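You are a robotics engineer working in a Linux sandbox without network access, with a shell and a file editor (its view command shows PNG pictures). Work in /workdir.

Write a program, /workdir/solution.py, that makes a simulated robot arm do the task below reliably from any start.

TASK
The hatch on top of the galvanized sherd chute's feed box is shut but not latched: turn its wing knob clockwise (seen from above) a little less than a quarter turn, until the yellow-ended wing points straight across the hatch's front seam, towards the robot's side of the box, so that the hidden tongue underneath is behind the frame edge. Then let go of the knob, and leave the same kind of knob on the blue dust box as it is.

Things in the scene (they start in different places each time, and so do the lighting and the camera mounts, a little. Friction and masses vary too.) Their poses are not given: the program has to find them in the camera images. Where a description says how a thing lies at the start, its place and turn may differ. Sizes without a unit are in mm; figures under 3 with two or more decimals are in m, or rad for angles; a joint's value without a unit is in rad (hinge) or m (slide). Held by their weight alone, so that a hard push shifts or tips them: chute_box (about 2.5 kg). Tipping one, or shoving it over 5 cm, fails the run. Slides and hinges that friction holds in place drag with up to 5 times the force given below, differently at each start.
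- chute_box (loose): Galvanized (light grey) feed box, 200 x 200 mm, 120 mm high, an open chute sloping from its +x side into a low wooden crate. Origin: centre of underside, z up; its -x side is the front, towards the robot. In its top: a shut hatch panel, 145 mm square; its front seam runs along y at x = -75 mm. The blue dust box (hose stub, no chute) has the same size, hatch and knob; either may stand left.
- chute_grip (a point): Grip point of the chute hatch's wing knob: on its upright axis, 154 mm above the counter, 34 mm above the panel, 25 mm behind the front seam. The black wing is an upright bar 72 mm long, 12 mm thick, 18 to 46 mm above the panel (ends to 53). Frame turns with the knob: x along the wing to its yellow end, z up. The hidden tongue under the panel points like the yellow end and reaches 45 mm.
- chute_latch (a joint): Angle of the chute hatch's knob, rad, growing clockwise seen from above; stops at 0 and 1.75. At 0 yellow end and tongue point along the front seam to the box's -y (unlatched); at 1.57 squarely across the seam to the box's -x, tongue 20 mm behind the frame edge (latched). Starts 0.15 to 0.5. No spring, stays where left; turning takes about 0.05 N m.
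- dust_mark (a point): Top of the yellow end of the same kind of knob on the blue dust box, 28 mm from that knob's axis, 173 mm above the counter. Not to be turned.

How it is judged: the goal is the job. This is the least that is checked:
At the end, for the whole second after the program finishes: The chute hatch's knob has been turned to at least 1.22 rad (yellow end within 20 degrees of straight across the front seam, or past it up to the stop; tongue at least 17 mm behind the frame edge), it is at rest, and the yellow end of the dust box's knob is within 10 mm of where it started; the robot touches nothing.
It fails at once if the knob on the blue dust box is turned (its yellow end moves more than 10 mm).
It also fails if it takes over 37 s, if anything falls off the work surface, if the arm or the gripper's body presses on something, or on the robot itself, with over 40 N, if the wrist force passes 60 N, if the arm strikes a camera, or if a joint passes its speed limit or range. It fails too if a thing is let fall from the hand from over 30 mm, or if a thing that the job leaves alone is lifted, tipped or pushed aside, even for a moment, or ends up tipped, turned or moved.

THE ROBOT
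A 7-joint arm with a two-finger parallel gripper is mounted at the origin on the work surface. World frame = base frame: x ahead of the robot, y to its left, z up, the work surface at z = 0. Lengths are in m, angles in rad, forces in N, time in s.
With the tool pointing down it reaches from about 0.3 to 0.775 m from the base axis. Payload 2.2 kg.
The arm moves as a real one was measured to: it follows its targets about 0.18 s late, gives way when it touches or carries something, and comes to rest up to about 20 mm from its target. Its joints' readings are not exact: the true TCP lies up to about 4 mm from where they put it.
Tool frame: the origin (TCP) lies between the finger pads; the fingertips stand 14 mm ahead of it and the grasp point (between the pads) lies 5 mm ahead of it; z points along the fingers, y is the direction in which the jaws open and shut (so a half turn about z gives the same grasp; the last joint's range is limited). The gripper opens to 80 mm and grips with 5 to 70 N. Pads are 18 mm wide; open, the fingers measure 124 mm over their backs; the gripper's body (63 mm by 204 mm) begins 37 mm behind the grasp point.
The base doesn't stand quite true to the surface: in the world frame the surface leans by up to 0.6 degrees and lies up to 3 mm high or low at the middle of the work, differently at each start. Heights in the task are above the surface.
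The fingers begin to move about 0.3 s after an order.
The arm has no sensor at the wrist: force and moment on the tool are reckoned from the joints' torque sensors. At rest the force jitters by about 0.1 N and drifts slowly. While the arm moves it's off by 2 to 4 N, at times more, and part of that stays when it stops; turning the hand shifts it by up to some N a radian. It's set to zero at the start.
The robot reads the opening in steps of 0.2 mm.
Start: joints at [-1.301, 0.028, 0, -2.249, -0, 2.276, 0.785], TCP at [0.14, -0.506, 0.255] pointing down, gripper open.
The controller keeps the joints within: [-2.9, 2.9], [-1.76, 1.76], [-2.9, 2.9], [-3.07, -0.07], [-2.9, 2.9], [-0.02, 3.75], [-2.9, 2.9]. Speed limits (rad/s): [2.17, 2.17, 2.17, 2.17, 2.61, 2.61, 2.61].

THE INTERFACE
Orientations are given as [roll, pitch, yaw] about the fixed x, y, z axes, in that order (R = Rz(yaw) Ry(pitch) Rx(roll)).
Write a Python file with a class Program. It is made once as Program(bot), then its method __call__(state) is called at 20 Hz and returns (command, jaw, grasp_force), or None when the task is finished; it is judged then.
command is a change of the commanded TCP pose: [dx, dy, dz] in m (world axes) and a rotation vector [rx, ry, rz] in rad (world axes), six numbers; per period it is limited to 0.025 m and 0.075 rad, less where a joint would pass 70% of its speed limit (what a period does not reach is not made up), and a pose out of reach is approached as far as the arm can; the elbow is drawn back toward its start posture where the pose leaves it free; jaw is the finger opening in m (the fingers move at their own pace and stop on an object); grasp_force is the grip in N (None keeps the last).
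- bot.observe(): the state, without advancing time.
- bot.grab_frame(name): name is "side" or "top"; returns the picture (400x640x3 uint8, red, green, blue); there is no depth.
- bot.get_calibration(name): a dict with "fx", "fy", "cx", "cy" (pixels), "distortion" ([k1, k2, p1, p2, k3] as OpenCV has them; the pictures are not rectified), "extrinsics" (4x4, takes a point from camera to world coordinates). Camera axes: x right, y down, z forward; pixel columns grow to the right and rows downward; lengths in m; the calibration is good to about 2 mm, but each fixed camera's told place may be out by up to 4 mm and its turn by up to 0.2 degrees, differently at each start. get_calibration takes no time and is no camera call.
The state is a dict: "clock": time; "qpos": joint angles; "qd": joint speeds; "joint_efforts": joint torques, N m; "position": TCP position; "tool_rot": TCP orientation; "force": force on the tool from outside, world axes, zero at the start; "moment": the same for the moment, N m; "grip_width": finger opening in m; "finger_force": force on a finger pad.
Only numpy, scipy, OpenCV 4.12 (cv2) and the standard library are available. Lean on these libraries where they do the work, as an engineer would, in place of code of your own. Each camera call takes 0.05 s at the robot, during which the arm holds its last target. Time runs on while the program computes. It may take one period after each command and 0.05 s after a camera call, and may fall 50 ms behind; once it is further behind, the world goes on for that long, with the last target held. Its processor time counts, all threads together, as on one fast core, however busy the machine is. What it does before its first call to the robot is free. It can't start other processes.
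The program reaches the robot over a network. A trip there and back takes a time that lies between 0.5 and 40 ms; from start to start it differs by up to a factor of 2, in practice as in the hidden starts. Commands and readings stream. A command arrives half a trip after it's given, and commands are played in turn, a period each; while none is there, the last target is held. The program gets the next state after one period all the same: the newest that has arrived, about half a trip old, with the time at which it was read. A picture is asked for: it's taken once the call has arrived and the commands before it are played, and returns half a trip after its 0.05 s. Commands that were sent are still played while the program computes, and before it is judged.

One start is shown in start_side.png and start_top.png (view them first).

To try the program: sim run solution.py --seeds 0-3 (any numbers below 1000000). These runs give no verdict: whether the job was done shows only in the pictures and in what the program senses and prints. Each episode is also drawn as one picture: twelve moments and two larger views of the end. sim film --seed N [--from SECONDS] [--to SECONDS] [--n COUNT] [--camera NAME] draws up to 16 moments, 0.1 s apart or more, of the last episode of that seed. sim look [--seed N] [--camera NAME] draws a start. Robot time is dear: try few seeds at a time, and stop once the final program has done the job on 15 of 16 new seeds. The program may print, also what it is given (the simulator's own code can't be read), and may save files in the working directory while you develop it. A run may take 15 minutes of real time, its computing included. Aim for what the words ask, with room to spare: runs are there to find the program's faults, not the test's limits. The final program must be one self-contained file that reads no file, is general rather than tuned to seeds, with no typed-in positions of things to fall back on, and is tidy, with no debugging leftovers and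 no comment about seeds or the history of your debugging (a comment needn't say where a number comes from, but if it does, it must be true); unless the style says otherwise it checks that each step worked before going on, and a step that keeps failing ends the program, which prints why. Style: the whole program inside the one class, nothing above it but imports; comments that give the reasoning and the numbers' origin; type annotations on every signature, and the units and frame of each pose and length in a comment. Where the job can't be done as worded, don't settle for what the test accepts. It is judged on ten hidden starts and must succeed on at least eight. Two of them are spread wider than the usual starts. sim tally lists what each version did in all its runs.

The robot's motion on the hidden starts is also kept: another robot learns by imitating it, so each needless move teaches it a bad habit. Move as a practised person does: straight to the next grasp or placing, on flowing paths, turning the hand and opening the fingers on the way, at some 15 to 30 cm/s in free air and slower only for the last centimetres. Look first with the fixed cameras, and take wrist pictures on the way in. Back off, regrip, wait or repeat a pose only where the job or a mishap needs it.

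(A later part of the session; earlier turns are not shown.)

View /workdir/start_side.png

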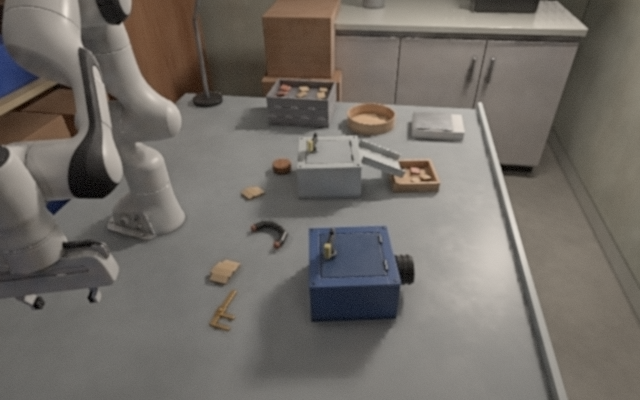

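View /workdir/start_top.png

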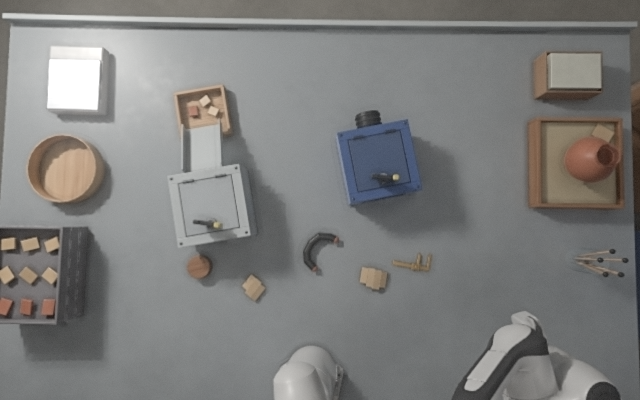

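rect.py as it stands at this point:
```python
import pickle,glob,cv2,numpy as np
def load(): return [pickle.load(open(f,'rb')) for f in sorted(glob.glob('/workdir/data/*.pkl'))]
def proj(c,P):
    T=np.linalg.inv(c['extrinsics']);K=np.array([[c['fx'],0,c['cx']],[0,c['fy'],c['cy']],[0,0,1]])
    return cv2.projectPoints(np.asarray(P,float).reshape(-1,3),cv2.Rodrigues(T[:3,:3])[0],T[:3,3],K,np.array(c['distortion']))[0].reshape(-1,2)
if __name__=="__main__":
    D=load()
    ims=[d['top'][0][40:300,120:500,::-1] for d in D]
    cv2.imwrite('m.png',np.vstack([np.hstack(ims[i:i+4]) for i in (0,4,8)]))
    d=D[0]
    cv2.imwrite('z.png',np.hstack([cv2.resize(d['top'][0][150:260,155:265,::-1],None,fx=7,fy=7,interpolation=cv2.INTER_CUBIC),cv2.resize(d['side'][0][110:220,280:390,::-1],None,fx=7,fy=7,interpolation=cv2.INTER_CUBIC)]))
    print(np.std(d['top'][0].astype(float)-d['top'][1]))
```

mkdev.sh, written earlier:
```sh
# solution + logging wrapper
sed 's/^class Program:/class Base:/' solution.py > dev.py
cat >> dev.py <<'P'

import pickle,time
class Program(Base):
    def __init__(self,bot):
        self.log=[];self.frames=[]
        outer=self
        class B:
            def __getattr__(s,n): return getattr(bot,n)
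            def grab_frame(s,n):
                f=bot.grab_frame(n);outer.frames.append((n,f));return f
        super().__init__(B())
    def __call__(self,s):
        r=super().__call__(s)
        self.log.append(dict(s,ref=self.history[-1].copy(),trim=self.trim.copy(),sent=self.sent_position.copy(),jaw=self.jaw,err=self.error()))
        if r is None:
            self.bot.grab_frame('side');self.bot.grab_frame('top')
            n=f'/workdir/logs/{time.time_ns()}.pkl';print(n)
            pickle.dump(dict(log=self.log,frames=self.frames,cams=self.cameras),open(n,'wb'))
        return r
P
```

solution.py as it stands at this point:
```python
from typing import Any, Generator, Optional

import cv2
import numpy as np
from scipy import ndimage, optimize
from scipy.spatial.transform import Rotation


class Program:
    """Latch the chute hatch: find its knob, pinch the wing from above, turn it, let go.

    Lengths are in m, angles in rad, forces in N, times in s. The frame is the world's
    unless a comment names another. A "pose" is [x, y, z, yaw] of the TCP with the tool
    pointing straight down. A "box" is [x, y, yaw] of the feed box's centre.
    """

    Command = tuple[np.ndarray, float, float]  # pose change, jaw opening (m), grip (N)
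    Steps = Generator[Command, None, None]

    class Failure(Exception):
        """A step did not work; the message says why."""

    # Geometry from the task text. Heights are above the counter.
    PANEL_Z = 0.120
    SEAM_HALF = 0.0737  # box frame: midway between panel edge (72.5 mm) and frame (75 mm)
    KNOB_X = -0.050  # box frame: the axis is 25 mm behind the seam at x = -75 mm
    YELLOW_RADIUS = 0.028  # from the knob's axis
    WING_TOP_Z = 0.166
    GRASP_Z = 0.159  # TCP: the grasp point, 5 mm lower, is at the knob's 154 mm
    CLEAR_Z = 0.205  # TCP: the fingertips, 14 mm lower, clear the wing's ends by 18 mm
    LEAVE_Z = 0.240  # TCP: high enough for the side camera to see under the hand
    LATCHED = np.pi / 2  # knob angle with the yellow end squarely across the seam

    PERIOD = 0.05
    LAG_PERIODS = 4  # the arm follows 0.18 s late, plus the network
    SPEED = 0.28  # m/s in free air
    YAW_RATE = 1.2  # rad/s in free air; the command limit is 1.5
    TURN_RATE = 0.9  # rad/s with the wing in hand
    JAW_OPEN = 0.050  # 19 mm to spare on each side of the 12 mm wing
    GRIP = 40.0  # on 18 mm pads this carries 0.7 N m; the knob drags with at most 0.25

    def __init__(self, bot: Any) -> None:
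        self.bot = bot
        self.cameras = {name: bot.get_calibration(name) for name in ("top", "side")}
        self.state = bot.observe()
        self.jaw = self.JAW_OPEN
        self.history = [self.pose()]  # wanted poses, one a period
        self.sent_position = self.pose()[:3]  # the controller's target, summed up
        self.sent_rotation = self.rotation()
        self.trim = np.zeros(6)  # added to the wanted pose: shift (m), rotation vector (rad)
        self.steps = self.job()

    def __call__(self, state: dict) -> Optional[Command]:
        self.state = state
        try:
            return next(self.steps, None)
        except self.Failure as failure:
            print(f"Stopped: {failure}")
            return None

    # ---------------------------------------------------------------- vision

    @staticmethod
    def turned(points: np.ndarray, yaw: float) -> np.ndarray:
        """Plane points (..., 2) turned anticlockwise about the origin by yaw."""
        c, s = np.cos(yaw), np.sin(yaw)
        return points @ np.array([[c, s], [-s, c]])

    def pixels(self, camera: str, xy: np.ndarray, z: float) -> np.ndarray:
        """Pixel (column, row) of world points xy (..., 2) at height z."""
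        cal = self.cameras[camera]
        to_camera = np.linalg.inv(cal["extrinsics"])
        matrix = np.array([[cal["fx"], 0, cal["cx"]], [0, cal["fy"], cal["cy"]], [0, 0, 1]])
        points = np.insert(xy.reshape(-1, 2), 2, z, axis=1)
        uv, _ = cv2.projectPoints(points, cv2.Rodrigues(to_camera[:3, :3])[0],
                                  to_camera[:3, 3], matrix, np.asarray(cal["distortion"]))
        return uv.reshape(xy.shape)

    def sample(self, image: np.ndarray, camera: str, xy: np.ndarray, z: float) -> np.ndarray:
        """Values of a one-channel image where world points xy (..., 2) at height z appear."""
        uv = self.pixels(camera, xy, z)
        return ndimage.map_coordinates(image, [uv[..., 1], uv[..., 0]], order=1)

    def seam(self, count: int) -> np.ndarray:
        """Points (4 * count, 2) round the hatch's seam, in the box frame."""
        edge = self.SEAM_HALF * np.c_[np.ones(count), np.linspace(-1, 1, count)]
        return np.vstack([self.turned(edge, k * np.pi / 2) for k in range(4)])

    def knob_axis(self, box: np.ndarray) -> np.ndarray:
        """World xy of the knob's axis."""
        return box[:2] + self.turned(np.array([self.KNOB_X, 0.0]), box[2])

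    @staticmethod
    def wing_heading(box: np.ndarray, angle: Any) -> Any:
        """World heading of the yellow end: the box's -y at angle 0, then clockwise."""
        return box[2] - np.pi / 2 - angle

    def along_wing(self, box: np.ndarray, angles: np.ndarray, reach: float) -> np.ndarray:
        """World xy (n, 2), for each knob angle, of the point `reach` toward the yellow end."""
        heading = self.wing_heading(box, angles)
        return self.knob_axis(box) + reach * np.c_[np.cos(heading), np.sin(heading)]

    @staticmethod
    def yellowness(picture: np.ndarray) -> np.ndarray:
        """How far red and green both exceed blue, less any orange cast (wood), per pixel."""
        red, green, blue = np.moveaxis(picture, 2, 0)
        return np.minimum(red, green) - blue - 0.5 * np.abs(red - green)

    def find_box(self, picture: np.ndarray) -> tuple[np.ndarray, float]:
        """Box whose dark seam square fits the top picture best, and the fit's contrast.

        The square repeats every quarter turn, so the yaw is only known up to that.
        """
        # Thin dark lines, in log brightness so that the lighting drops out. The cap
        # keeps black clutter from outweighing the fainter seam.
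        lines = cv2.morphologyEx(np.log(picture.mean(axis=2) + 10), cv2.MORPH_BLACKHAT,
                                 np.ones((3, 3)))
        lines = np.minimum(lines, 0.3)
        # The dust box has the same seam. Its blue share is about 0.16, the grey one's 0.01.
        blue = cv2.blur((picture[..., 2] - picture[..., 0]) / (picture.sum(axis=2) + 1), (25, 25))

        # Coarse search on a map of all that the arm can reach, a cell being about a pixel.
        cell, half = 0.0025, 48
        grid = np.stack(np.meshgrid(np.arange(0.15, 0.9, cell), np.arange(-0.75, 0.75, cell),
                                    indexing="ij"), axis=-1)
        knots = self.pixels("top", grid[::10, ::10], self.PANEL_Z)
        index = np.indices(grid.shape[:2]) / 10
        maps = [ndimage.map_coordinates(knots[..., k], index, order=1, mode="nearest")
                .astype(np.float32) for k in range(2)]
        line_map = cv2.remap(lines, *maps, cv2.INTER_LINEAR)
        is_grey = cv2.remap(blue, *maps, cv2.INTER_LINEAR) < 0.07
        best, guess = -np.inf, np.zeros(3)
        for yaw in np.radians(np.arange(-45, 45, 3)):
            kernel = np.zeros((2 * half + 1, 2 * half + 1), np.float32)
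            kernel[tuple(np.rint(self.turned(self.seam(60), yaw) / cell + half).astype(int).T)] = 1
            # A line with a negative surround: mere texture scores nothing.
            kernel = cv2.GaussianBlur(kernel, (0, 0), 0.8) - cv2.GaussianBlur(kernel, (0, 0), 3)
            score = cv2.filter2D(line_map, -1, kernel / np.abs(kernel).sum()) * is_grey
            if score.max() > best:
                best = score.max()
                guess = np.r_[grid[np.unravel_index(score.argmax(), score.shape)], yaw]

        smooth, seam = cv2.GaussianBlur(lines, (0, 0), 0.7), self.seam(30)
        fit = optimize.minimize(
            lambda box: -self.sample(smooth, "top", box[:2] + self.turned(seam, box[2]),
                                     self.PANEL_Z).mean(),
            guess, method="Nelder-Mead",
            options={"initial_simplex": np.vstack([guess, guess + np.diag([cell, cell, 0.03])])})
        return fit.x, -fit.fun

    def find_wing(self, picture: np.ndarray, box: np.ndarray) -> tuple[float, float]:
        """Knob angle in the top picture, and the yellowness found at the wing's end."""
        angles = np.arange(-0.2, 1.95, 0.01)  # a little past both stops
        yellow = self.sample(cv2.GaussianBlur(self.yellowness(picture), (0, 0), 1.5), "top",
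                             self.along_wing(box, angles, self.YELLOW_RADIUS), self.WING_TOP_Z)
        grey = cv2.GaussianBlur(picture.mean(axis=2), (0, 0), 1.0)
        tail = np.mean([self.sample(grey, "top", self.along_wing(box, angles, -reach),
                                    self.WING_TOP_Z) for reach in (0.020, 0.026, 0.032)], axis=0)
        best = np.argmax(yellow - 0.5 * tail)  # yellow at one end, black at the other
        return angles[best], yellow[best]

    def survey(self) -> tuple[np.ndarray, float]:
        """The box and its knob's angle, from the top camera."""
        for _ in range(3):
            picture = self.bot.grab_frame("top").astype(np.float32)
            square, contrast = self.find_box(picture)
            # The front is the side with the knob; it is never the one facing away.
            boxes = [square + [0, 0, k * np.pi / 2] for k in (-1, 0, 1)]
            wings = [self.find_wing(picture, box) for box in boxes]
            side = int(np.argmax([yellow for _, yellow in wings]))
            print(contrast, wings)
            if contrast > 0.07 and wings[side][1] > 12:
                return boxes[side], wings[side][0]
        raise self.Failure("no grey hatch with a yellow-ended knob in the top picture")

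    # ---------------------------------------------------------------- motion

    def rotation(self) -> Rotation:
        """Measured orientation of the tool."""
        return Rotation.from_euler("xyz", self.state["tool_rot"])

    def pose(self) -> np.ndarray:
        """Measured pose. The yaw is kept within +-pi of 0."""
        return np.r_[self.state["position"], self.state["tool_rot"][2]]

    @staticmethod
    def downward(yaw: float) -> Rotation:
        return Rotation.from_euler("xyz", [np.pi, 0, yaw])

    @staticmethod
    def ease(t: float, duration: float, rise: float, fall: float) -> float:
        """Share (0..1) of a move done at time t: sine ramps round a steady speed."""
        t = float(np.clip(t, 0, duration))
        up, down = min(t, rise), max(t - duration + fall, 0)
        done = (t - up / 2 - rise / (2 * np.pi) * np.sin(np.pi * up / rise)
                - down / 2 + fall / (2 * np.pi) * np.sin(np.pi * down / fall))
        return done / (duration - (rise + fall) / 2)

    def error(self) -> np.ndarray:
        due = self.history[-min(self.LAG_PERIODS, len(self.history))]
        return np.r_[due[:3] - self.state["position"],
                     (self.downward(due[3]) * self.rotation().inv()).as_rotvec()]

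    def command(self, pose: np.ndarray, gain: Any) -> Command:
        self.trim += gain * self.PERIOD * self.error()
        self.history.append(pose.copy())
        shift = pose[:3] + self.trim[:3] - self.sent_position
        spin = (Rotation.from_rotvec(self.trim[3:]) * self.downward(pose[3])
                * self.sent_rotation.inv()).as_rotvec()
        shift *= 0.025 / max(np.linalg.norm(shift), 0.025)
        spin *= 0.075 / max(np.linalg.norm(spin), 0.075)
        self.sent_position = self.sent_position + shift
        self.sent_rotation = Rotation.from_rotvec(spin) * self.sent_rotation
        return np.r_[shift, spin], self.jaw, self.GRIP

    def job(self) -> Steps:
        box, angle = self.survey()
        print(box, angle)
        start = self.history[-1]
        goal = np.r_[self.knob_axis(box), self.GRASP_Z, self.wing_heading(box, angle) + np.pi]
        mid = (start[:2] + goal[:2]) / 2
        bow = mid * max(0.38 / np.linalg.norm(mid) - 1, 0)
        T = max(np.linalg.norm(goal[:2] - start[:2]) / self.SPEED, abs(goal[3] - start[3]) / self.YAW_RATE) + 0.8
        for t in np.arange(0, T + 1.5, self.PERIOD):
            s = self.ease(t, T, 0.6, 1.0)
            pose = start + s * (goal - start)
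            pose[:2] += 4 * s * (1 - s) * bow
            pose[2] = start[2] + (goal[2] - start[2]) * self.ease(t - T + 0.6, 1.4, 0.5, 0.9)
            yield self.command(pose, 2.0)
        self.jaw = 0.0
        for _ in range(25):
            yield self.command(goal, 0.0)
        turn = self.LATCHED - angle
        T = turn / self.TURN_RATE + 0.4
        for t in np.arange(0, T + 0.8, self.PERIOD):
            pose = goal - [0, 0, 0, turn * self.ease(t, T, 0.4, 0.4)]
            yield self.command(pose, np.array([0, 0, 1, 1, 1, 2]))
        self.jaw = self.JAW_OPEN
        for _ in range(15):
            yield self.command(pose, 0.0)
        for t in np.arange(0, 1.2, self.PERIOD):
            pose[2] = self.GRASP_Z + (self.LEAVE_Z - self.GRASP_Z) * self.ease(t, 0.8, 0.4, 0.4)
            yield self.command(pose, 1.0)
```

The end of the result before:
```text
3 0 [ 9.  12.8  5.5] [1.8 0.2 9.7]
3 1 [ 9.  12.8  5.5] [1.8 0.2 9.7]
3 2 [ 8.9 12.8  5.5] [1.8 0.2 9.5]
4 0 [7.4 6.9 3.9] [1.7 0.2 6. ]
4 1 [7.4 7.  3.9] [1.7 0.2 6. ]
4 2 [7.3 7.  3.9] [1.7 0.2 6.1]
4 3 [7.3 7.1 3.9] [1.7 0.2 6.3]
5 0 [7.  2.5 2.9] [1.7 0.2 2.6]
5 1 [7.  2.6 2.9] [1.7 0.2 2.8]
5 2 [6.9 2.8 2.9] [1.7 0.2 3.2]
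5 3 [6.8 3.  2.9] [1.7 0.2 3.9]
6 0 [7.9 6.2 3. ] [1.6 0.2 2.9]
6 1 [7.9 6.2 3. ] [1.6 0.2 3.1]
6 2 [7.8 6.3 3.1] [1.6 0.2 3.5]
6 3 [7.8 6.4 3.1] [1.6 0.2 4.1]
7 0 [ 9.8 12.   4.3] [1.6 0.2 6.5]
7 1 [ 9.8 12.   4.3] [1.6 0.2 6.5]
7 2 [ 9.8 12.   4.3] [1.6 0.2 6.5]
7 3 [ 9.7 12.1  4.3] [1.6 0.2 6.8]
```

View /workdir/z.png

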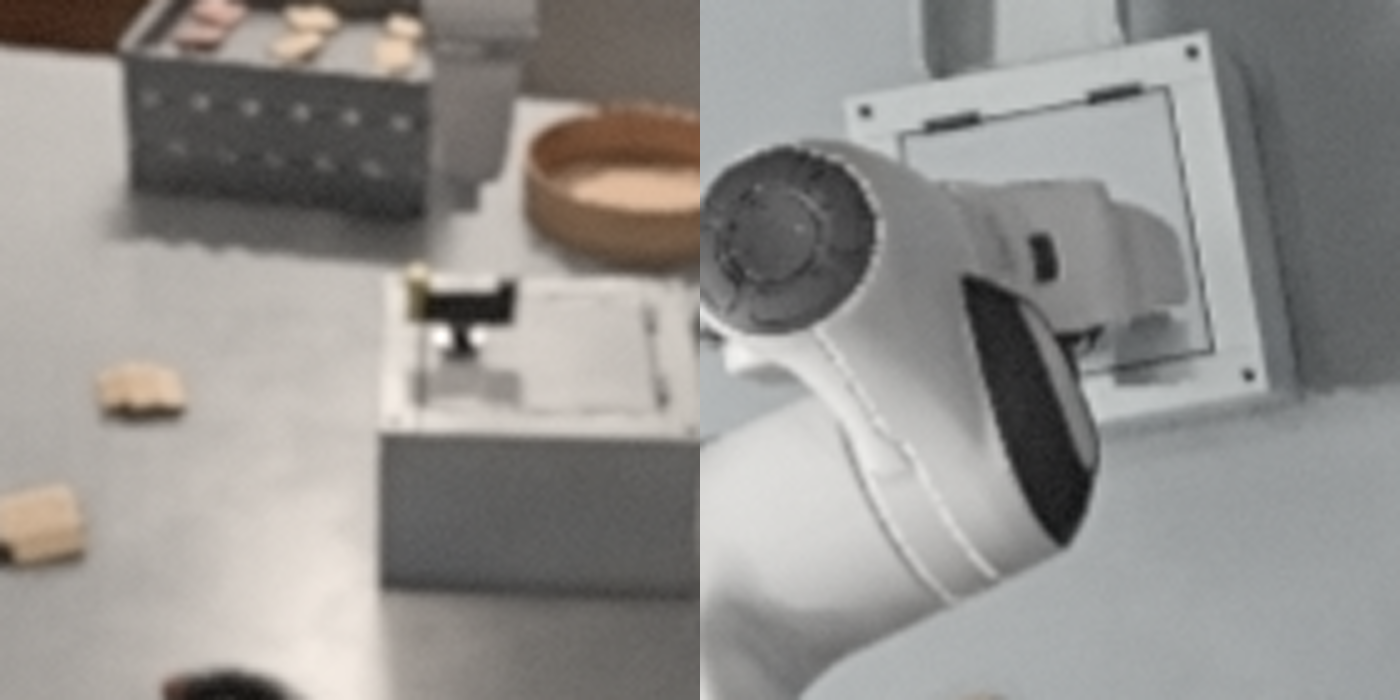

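```bash
cd /workdir; cat > solution.py <<'E'
from typing import Any, Generator, Optional

import cv2
import numpy as np
from scipy import ndimage, optimize
from scipy.spatial.transform import Rotation


class Program:
    """Latch the chute hatch: find its knob, pinch the wing from above, turn it, let go.

    Lengths are in m, angles in rad, forces in N, times in s. The frame is the world's
    unless a comment names another. A "pose" is [x, y, z, yaw] of the TCP with the tool
    pointing straight down. A "box" is [x, y, yaw] of the feed box's origin. An "angle"
    is the knob's, clockwise from the box's -y. Pictures are float RGB.
    """

    Command = tuple[np.ndarray, float, float]  # pose change, jaw opening (m), grip (N)
    Steps = Generator[Command, None, None]

    class Failure(Exception):
        """A step did not work; the message says why."""

    # Geometry, worked out from the task text (m; heights are world z).
    PANEL_Z = 0.120
    SEAM_HALF = 0.0737  # box frame: midway between panel edge (72.5 mm) and frame (75 mm)
    KNOB_X = -0.050  # box frame: the axis is 25 mm behind the seam at x = -75 mm
    YELLOW_RADIUS = 0.028  # from the knob's axis
    YELLOW_MID_Z = 0.156  # the yellow end stands from 138 to 173 mm
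    WING_TOP_Z = 0.166
    GRASP_Z = 0.160  # TCP: puts the grasp point, 5 mm lower, 1 mm over the knob's grip point
    CLEAR_Z = 0.205  # TCP: the fingertips, 14 mm lower, clear the wing's ends by 18 mm
    LEAVE_Z = 0.240  # TCP: high enough for the side camera to see under the hand
    LATCHED = np.pi / 2  # rad: yellow end squarely across the seam, 0.18 short of the stop
    LEAST_ANGLE = 1.22  # rad: below this the hatch does not count as latched

    PERIOD = 0.05  # s
    LAG_PERIODS = 5  # from command to reading, measured on the arm
    SPEED = 0.27  # m/s in free air
    YAW_RATE = 1.2  # rad/s in free air; the command limit is 1.5
    TURN_RATE = 0.9  # rad/s with the wing in hand
    BASE_RADIUS = 0.38  # m: mid-path distance kept from the base axis; the reach ends at 0.3
    JAW_OPEN = 0.060  # m: 24 mm to spare on each side of the 12 mm wing
    GRIP = 40.0  # N: across 18 mm pads this carries 0.7 N m; the knob drags with up to 0.25
    ATTEMPTS = 2  # two tries, with the way back between them, fit into the 37 s

    def __init__(self, bot: Any) -> None:
        self.bot = bot
        self.cameras = {name: bot.get_calibration(name) for name in ("top", "side")}
        self.state = bot.observe()
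        self.jaw = self.JAW_OPEN
        self.home = self.pose()  # here the arm hides neither box from the cameras
        self.history = [self.home] * (self.LAG_PERIODS + 2)  # latest wanted poses, oldest first
        self.sent_position = self.home[:3]  # the controller's target: the sum of all commands
        self.sent_rotation = self.rotation()
        self.trim = np.zeros(6)  # added to the wanted pose: shift (m), rotation vector (rad)
        self.steps = self.job()

    def __call__(self, state: dict) -> Optional[Command]:
        self.state = state
        return next(self.steps, None)

    # ------------------------------------------------------------------ the job

    def job(self) -> Steps:
        """Look, latch, leave and check; after a mishap, back out of view and try again."""
        for attempt in range(1, self.ATTEMPTS + 1):
            try:
                if attempt > 1:
                    yield from self.travel(self.home)
                box, angle = self.survey()
                if angle > self.LATCHED - 0.15:
                    print(f"Done: the top camera shows the knob at {angle:.2f} rad.")
                    return
                side_offset = self.side_offset(box, angle)
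                # Tool x runs along the wing, away from the yellow end: the other way
                # round, the turn would take the last joint past its limit.
                grasp = np.r_[self.knob_axis(box), self.GRASP_Z,
                              self.wing_heading(box, angle) + np.pi]
                yield from self.travel(grasp)
                yield from self.pinch(grasp)
                yield from self.turn(grasp, self.LATCHED - angle)
                by_hand = angle + grasp[3] - self.pose()[3]
                yield from self.leave()
                print(f"Done: knob turned from {angle:.2f} to {by_hand:.2f} rad; "
                      + self.confirm(box, side_offset))
                return
            except self.Failure as failure:
                print(f"Attempt {attempt} failed: {failure}.")
            try:
                yield from self.leave()
            except self.Failure as failure:
                print(f"Stopped: {failure}.")
                return
        print("Stopped: no attempts left.")

    def travel(self, goal: np.ndarray) -> Steps:
        """One flowing move to a pose: across while turning the hand, rounding off into z."""
        start = self.history[-1]
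        # Bow the path outward if the straight line passes close to the base.
        middle = (start[:2] + goal[:2]) / 2
        bow = middle * max(self.BASE_RADIUS / np.linalg.norm(middle) - 1, 0)
        across = 0.8 + max(np.linalg.norm(goal[:2] - start[:2]) / self.SPEED,
                           abs(goal[3] - start[3]) / self.YAW_RATE)  # s, with the ramps
        # The descent overlaps the slow end of the crossing, which is over by CLEAR_Z.
        down_from, down = across - 0.5, 1.3  # s
        deadline = self.state["clock"] + down_from + down + 2.5
        t, free_force = 0.0, 0.0
        while t < down_from + down or not self.arrived(goal):
            if self.state["clock"] > deadline:
                miss = np.linalg.norm(goal[:3] - self.state["position"])
                raise self.Failure(f"the hand stays {miss * 1000:.0f} mm from its goal")
            # The force reading drifts as the hand turns, so only a late rise means contact.
            if self.state["position"][2] > self.CLEAR_Z:
                free_force = self.state["force"][2]
            elif self.state["force"][2] - free_force > 12:
                raise self.Failure("the fingers landed on something")
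            share = self.ease(t + self.PERIOD, across, 0.6, 1.0)
            pose = start + share * (goal - start)
            pose[:2] += 4 * share * (1 - share) * bow
            pose[2] = start[2] + (goal[2] - start[2]) * self.ease(t - down_from, down, 0.4, 0.9)
            # Go down beside the wing only while the arm is within 12 mm of its path.
            if pose[2] > self.CLEAR_Z or np.linalg.norm(self.error()[:2]) < 0.012:
                t += self.PERIOD
            yield self.command(pose, 2.0)

    def pinch(self, grasp: np.ndarray) -> Steps:
        """Close on the wing at the grasp pose."""
        self.jaw = 0.0
        for _ in range(40):  # 2 s; closing takes about 0.8 s
            if self.state["finger_force"] > self.GRIP / 2:
                break
            # Once a pad may touch the wing, the wing decides where the hand goes.
            yield self.command(grasp, 2.0 if self.state["grip_width"] > 0.045 else 0.0)
        self.check_hold()

    def turn(self, grasp: np.ndarray, amount: float) -> Steps:
        """Turn the held wing clockwise by `amount` (rad), starting from the grasp pose."""
        duration = amount / self.TURN_RATE + 0.4  # s, with the ramps
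        pose = grasp.copy()
        for t in np.arange(self.PERIOD, duration + 2.0, self.PERIOD):
            self.check_hold()
            if t > duration and abs(self.pose()[3] - pose[3]) < 0.04:
                return
            # The true axis is some mm from the seen one. Yielding 70% of the way to where
            # the knob takes the hand spares the loose box; the rest keeps it from drifting.
            yielded = grasp[:2] + 0.7 * (self.state["position"][:2] - grasp[:2])
            pose[:2] += 0.2 * (yielded - pose[:2])
            pose[3] = grasp[3] - amount * self.ease(t, duration, 0.4, 0.4)
            # Position is not trimmed: that would push the box or lift the hatch.
            yield self.command(pose, np.array([0, 0, 0, 1.0, 1.0, 1.5]))
        raise self.Failure(f"the knob sticks {self.pose()[3] - pose[3]:.2f} rad short")

    def leave(self) -> Steps:
        """Open the fingers and, once they are off the wing, rise straight up."""
        pose = self.history[-1].copy()
        self.jaw = self.JAW_OPEN
        deadline = self.state["clock"] + 2.0
        while self.state["grip_width"] < 0.022:  # m: wider than any part of the wing
            if self.state["clock"] > deadline:
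                raise self.Failure("the fingers do not open")
            yield self.command(pose, 0.0)
        low, high, duration = pose[2], max(pose[2], self.LEAVE_Z), 0.8  # m, m, s
        for t in np.arange(self.PERIOD, duration + 2.0, self.PERIOD):
            if t > duration and self.state["position"][2] > high - 0.010:
                return
            pose[2] = low + (high - low) * self.ease(t, duration, 0.4, 0.4)
            yield self.command(pose, np.array([0, 0, 1.0, 0, 0, 0]))
        raise self.Failure("the hand does not rise clear of the knob")

    def check_hold(self) -> None:
        """The pads must press on the 12 mm wing (or on its somewhat thicker yellow end)."""
        width = self.state["grip_width"]
        if not 0.009 < width < 0.020 or self.state["finger_force"] < self.GRIP / 4:
            raise self.Failure(f"the wing is not in hand (opening {width * 1000:.1f} mm)")

    # ------------------------------------------------------------------ arm control

    def rotation(self) -> Rotation:
        """Measured orientation of the tool."""
        return Rotation.from_euler("xyz", self.state["tool_rot"])

    def pose(self) -> np.ndarray:
        """Measured pose."""
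        return np.r_[self.state["position"], self.state["tool_rot"][2]]

    @staticmethod
    def downward(yaw: float) -> Rotation:
        """Orientation of the tool pointing down with its x axis at this yaw."""
        return Rotation.from_euler("xyz", [np.pi, 0, yaw])

    @staticmethod
    def ease(t: float, duration: float, rise: float, fall: float) -> float:
        """Share (0..1) of a move done at time t: a steady speed between two cosine ramps."""
        t = float(np.clip(t, 0, duration))
        up, down = min(t, rise), max(t - duration + fall, 0)
        done = (t - up / 2 - rise / (2 * np.pi) * np.sin(np.pi * up / rise)
                - down / 2 + fall / (2 * np.pi) * np.sin(np.pi * down / fall))
        return done / (duration - (rise + fall) / 2)

    def arrived(self, goal: np.ndarray) -> bool:
        """Near enough to a pose to order the fingers shut; the arm settles on meanwhile."""
        miss = goal - self.pose()
        return np.linalg.norm(miss[:2]) < 0.004 and abs(miss[2]) < 0.005 and abs(miss[3]) < 0.06

    def error(self) -> np.ndarray:
        """Shift (m) and rotation vector (rad) to where the lagging arm should be by now."""
        due = np.mean(self.history[:4], axis=0)  # centred half a period before LAG_PERIODS ago
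        return np.r_[due[:3] - self.state["position"],
                     (self.downward(due[3]) * self.rotation().inv()).as_rotvec()]

    def command(self, pose: np.ndarray, gain: float | np.ndarray) -> Command:
        """This period's command for a wanted pose.

        The arm rests up to 20 mm off its target, so its error is integrated (gain in 1/s,
        for all six axes or for each) into a trim, bounded in case the arm is blocked.
        """
        bound = np.repeat([0.03, 0.2], 3)  # m, rad
        self.trim = np.clip(self.trim + gain * self.PERIOD * self.error(), -bound, bound)
        self.history = self.history[1:] + [pose.copy()]
        shift = pose[:3] + self.trim[:3] - self.sent_position
        spin = (Rotation.from_rotvec(self.trim[3:]) * self.downward(pose[3])
                * self.sent_rotation.inv()).as_rotvec()
        # Stay within the limits per period, so that the sums kept here hold.
        shift *= 0.025 / max(np.linalg.norm(shift), 0.025)
        spin *= 0.075 / max(np.linalg.norm(spin), 0.075)
        self.sent_position = self.sent_position + shift
        self.sent_rotation = Rotation.from_rotvec(spin) * self.sent_rotation
        return np.r_[shift, spin], self.jaw, self.GRIP

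    # ------------------------------------------------------------------ geometry

    @staticmethod
    def turned(points: np.ndarray, yaw: float) -> np.ndarray:
        """Plane points (..., 2) turned anticlockwise about the origin by yaw."""
        c, s = np.cos(yaw), np.sin(yaw)
        return points @ np.array([[c, s], [-s, c]])

    def seam(self, count: int) -> np.ndarray:
        """Points (4 * count, 2) round the hatch's seam, in the box frame."""
        edge = self.SEAM_HALF * np.c_[np.ones(count), np.linspace(-1, 1, count)]
        return np.vstack([self.turned(edge, k * np.pi / 2) for k in range(4)])

    def knob_axis(self, box: np.ndarray) -> np.ndarray:
        """World xy of the knob's axis."""
        return box[:2] + self.turned(np.array([self.KNOB_X, 0.0]), box[2])

    @staticmethod
    def wing_heading(box: np.ndarray, angle: float | np.ndarray) -> float | np.ndarray:
        """World heading of the yellow end."""
        return box[2] - np.pi / 2 - angle

    def along_wing(self, box: np.ndarray, angles: np.ndarray, reach: float) -> np.ndarray:
        """World xy (n, 2), for each angle, of the point `reach` (m) toward the yellow end."""
        heading = self.wing_heading(box, angles)
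        return self.knob_axis(box) + reach * np.c_[np.cos(heading), np.sin(heading)]

    def pixels(self, camera: str, xy: np.ndarray, z: float) -> np.ndarray:
        """Pixels (column, row) of the world points xy (..., 2) at height z."""
        cal = self.cameras[camera]
        to_camera = np.linalg.inv(cal["extrinsics"])
        matrix = np.array([[cal["fx"], 0, cal["cx"]], [0, cal["fy"], cal["cy"]], [0, 0, 1]])
        points = np.insert(xy.reshape(-1, 2), 2, z, axis=1)
        uv, _ = cv2.projectPoints(points, cv2.Rodrigues(to_camera[:3, :3])[0],
                                  to_camera[:3, 3], matrix, np.asarray(cal["distortion"]))
        return uv.reshape(xy.shape)

    # ------------------------------------------------------------------ vision

    def grab(self, camera: str) -> np.ndarray:
        """A new picture."""
        return self.bot.grab_frame(camera).astype(np.float32)

    @staticmethod
    def sample(image: np.ndarray, uv: np.ndarray) -> np.ndarray:
        """Values of a one-channel image at the pixels uv (..., 2), interpolated."""
        return ndimage.map_coordinates(image, [uv[..., 1], uv[..., 0]], order=1)

    @staticmethod
    def yellowness(picture: np.ndarray) -> np.ndarray:
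        """How far green exceeds blue, less any orange cast (wood, brass), smoothed."""
        red, green, blue = np.moveaxis(picture, 2, 0)
        return cv2.GaussianBlur(green - blue - np.abs(red - green), (0, 0), 1.5)

    def survey(self) -> tuple[np.ndarray, float]:
        """The box and its knob's angle, from the top camera."""
        picture = self.grab("top")
        square, contrast = self.find_seam(picture)
        # The front is the side with the knob; it is never the one facing away.
        boxes = [square + [0, 0, k * np.pi / 2] for k in (-1, 0, 1)]
        angles, yellows = zip(*(self.find_wing(picture, box) for box in boxes))
        front = int(np.argmax(yellows))
        # In sample pictures the seam scored about 0.15 and the yellow end about 25.
        if contrast < 0.07 or yellows[front] < 8:
            raise self.Failure("the top camera sees no grey hatch with a yellow-ended knob")
        return boxes[front], angles[front]

    def find_seam(self, picture: np.ndarray) -> tuple[np.ndarray, float]:
        """The grey box whose dark seam square fits the top picture best, and its contrast.

        The square repeats every quarter turn, so the yaw is only known up to that.
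        """
        # Thin dark lines, in log brightness so that the lighting drops out. The cap
        # keeps black clutter from outweighing the fainter seam.
        lines = np.minimum(cv2.morphologyEx(np.log(picture.mean(axis=2) + 10),
                                            cv2.MORPH_BLACKHAT, np.ones((3, 3))), 0.3)
        # The dust box has the same seam. Its blue share is about 0.16, the grey one's 0.01.
        blue = cv2.blur((picture[..., 2] - picture[..., 0]) / (picture.sum(axis=2) + 1), (25, 25))

        # Coarse search on a map of the arm's reach at panel height, a cell to about a pixel.
        cell, half = 0.0025, 48  # m; cells, enough to hold the seam at any yaw
        grid = np.stack(np.meshgrid(np.arange(0.15, 0.9, cell), np.arange(-0.75, 0.75, cell),
                                    indexing="ij"), axis=-1)
        # Projecting every tenth cell and interpolating saves time.
        knots = self.pixels("top", grid[::10, ::10], self.PANEL_Z)
        maps = [ndimage.map_coordinates(knots[..., k], np.indices(grid.shape[:2]) / 10, order=1,
                                        mode="nearest", output=np.float32) for k in range(2)]
        line_map = cv2.remap(lines, *maps, cv2.INTER_LINEAR)
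        is_grey = cv2.remap(blue, *maps, cv2.INTER_LINEAR) < 0.07
        seam = self.seam(60)
        best, guess = -np.inf, np.zeros(3)
        for yaw in np.radians(np.arange(-45, 45, 3)):
            kernel = np.zeros((2 * half + 1, 2 * half + 1), np.float32)
            kernel[tuple(np.rint(self.turned(seam, yaw) / cell + half).astype(int).T)] = 1
            # A line with a negative surround: mere texture scores nothing.
            kernel = cv2.GaussianBlur(kernel, (0, 0), 0.8) - cv2.GaussianBlur(kernel, (0, 0), 3)
            score = cv2.filter2D(line_map, -1, kernel / np.abs(kernel).sum()) * is_grey
            if score.max() > best:
                best = score.max()
                guess = np.r_[grid[np.unravel_index(score.argmax(), score.shape)], yaw]

        smooth = cv2.GaussianBlur(lines, (0, 0), 0.7)

        def misfit(box: np.ndarray) -> float:
            xy = box[:2] + self.turned(seam, box[2])
            return -self.sample(smooth, self.pixels("top", xy, self.PANEL_Z)).mean()

        simplex = np.vstack([guess, guess + np.diag([cell, cell, 0.03])])
        fit = optimize.minimize(misfit, guess, method="Nelder-Mead",
                                options={"initial_simplex": simplex})
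        return fit.x, -fit.fun

    def find_wing(self, picture: np.ndarray, box: np.ndarray) -> tuple[float, float]:
        """The knob's angle in the top picture, and the yellowness at the wing's end."""
        angles = np.arange(-0.2, 1.95, 0.01)  # a little past both stops

        def on_wing(image: np.ndarray, reach: float) -> np.ndarray:
            xy = self.along_wing(box, angles, reach)
            return self.sample(image, self.pixels("top", xy, self.WING_TOP_Z))

        yellow = on_wing(self.yellowness(picture), self.YELLOW_RADIUS)
        grey = cv2.GaussianBlur(picture.mean(axis=2), (0, 0), 1.0)
        tail = np.mean([on_wing(grey, -reach) for reach in (0.020, 0.026, 0.032)], axis=0)
        best = np.argmax(yellow - 0.5 * tail)  # yellow at one end, black at the other
        return angles[best], yellow[best]

    def side_yellow(self, box: np.ndarray, angles: np.ndarray) -> np.ndarray:
        """Side-camera pixels (n, 2) of the yellow end's middle, for each angle."""
        return self.pixels("side", self.along_wing(box, angles, self.YELLOW_RADIUS),
                           self.YELLOW_MID_Z)

    def side_offset(self, box: np.ndarray, angle: float) -> Optional[np.ndarray]:
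        """Pixels by which the side camera sees the yellow end off its predicted place.

        This cancels the two cameras' calibration errors for the check at the end.
        None if the yellow end is hidden.
        """
        offsets = np.mgrid[-10:11, -12:13].reshape(2, -1).T
        yellow = self.sample(self.yellowness(self.grab("side")),
                             self.side_yellow(box, np.array([angle])) + offsets)
        if yellow.max() < 8:
            return None
        return np.average(offsets, axis=0, weights=np.maximum(yellow - yellow.max() / 2, 0))

    def confirm(self, box: np.ndarray, offset: Optional[np.ndarray]) -> str:
        """Check the released knob with the side camera (the hand hides it from the top one)."""
        if offset is not None:
            angles = np.arange(0, 2.2, 0.02)
            arc = self.side_yellow(box, angles) + offset
            # Three heights (pixel rows) on the upright yellow end, so that its middle wins.
            image = self.yellowness(self.grab("side"))
            yellow = np.mean([self.sample(image, arc + [0, row]) for row in (-3, 0, 3)], axis=0)
            if yellow.max() > 5:
                seen = angles[np.argmax(yellow)]
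                if seen < self.LEAST_ANGLE:
                    raise self.Failure(f"the side camera shows the knob at {seen:.2f} rad")
                return f"the side camera shows {seen:.2f} rad."
        return "the side camera cannot see the yellow end."
E
sh mkdev.sh
cat > vt.py <<'E'
from rect import *
import solution,time
for d in load():
    class B:
        def get_calibration(s,n): return d[n+'_cal']
        def observe(s): return d['state']
        def grab_frame(s,n): return d[n][0]
    p=solution.Program(B());t=time.time();b,a=p.survey();o=p.side_offset(b,a);p.LEAST_ANGLE=-1
    print(b.round(3),round(a,2),p.find_wing(p.grab('top'),b)[1].round(),p.sample(p.yellowness(p.grab('side')),p.side_yellow(b,np.array([a]))+o).round(),o.round(1),p.confirm(b,o),round(time.time()-t,2))
E
python3 vt.py; sim run dev.py --seeds 4-7
```

```text
[0.563 0.27  0.178] 0.38 28.0 [14.] [-1.8 -1.3] the side camera shows 0.42 rad. 0.3
[ 0.46  -0.229  0.284] 0.27 24.0 [22.] [ 0.  -0.7] the side camera shows 0.28 rad. 0.29
[0.531 0.218 0.075] 0.18 21.0 [14.] [-1.6 -1.1] the side camera shows 0.16 rad. 0.28
[ 0.532 -0.214 -0.088] 0.31 27.0 [30.] [0.9 2.4] the side camera shows 0.30 rad. 0.29
[ 0.64   0.274 -0.505] 0.34 25.0 [11.] [-0.5 -2.5] the side camera shows 0.30 rad. 0.29
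[ 0.468 -0.146 -0.044] 0.31 22.0 [19.] [-1.1 -2.4] the side camera shows 0.30 rad. 0.28
[ 0.58  -0.265 -0.429] 0.4 25.0 [25.] [-0.4 -1.5] the side camera shows 0.44 rad. 0.28
[0.485 0.293 0.002] 0.36 24.0 [15.] [ 1.5 -2.2] the side camera shows 0.38 rad. 0.28
[ 0.585  0.412 -0.116] 0.36 27.0 [8.] [-0.7 -0.6] the side camera shows 0.32 rad. 0.28
[ 0.536 -0.267 -0.278] 0.27 24.0 [21.] [-3.6 -4.2] the side camera shows 0.28 rad. 0.28
[ 0.51   0.183 -0.357] 0.2 20.0 [12.] [-0.8 -4. ] the side camera shows 0.16 rad. 0.28
[ 0.433  0.351 -0.326] 0.35 28.0 [17.] [ 0.7 -1.4] the side camera shows 0.34 rad. 0.28
seed 4: ran (11.47 s, 0.23 s of it while the program computed)
  peaks (forces smoothed over 0.04 s; joint_speed as a share of its limit): {'wrist_N': 4.29, 'joint_speed': 0.36}
  printed:
    Done: knob turned from 0.34 to 1.54 rad; the side camera shows 1.54 rad.
    /workdir/logs/1799214145524214841.pkl
seed 5: ran (9.27 s, 0.23 s of it while the program computed)
  peaks (forces smoothed over 0.04 s; joint_speed as a share of its limit): {'wrist_N': 6.02, 'joint_speed': 0.33}
  printed:
    Done: knob turned from 0.40 to 1.53 rad; the side camera shows 1.42 rad.
    /workdir/logs/1799214144375180379.pkl
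seed 6: ran (10.7 s, 0.23 s of it while the program computed)
  peaks (forces smoothed over 0.04 s; joint_speed as a share of its limit): {'wrist_N': 4.14, 'joint_speed': 0.33}
  printed:
    Done: knob turned from 0.36 to 1.53 rad; the side camera shows 1.56 rad.
    /workdir/logs/1799214144907915288.pkl
seed 7: ran (9.89 s, 0.23 s of it while the program computed)
  peaks (forces smoothed over 0.04 s; joint_speed as a share of its limit): {'wrist_N': 2.6, 'joint_speed': 0.35}
  printed:
    Done: knob turned from 0.31 to 1.53 rad; the side camera shows 1.52 rad.
    /workdir/logs/1799214143885066199.pkl
seed 4 drawn, picture: /workdir/pics/film_17_4.png
seed 5 drawn, picture: /workdir/pics/film_17_5.png
seed 6 drawn, picture: /workdir/pics/film_17_6.png
seed 7 drawn, picture: /workdir/pics/film_17_7.png
4 run
```

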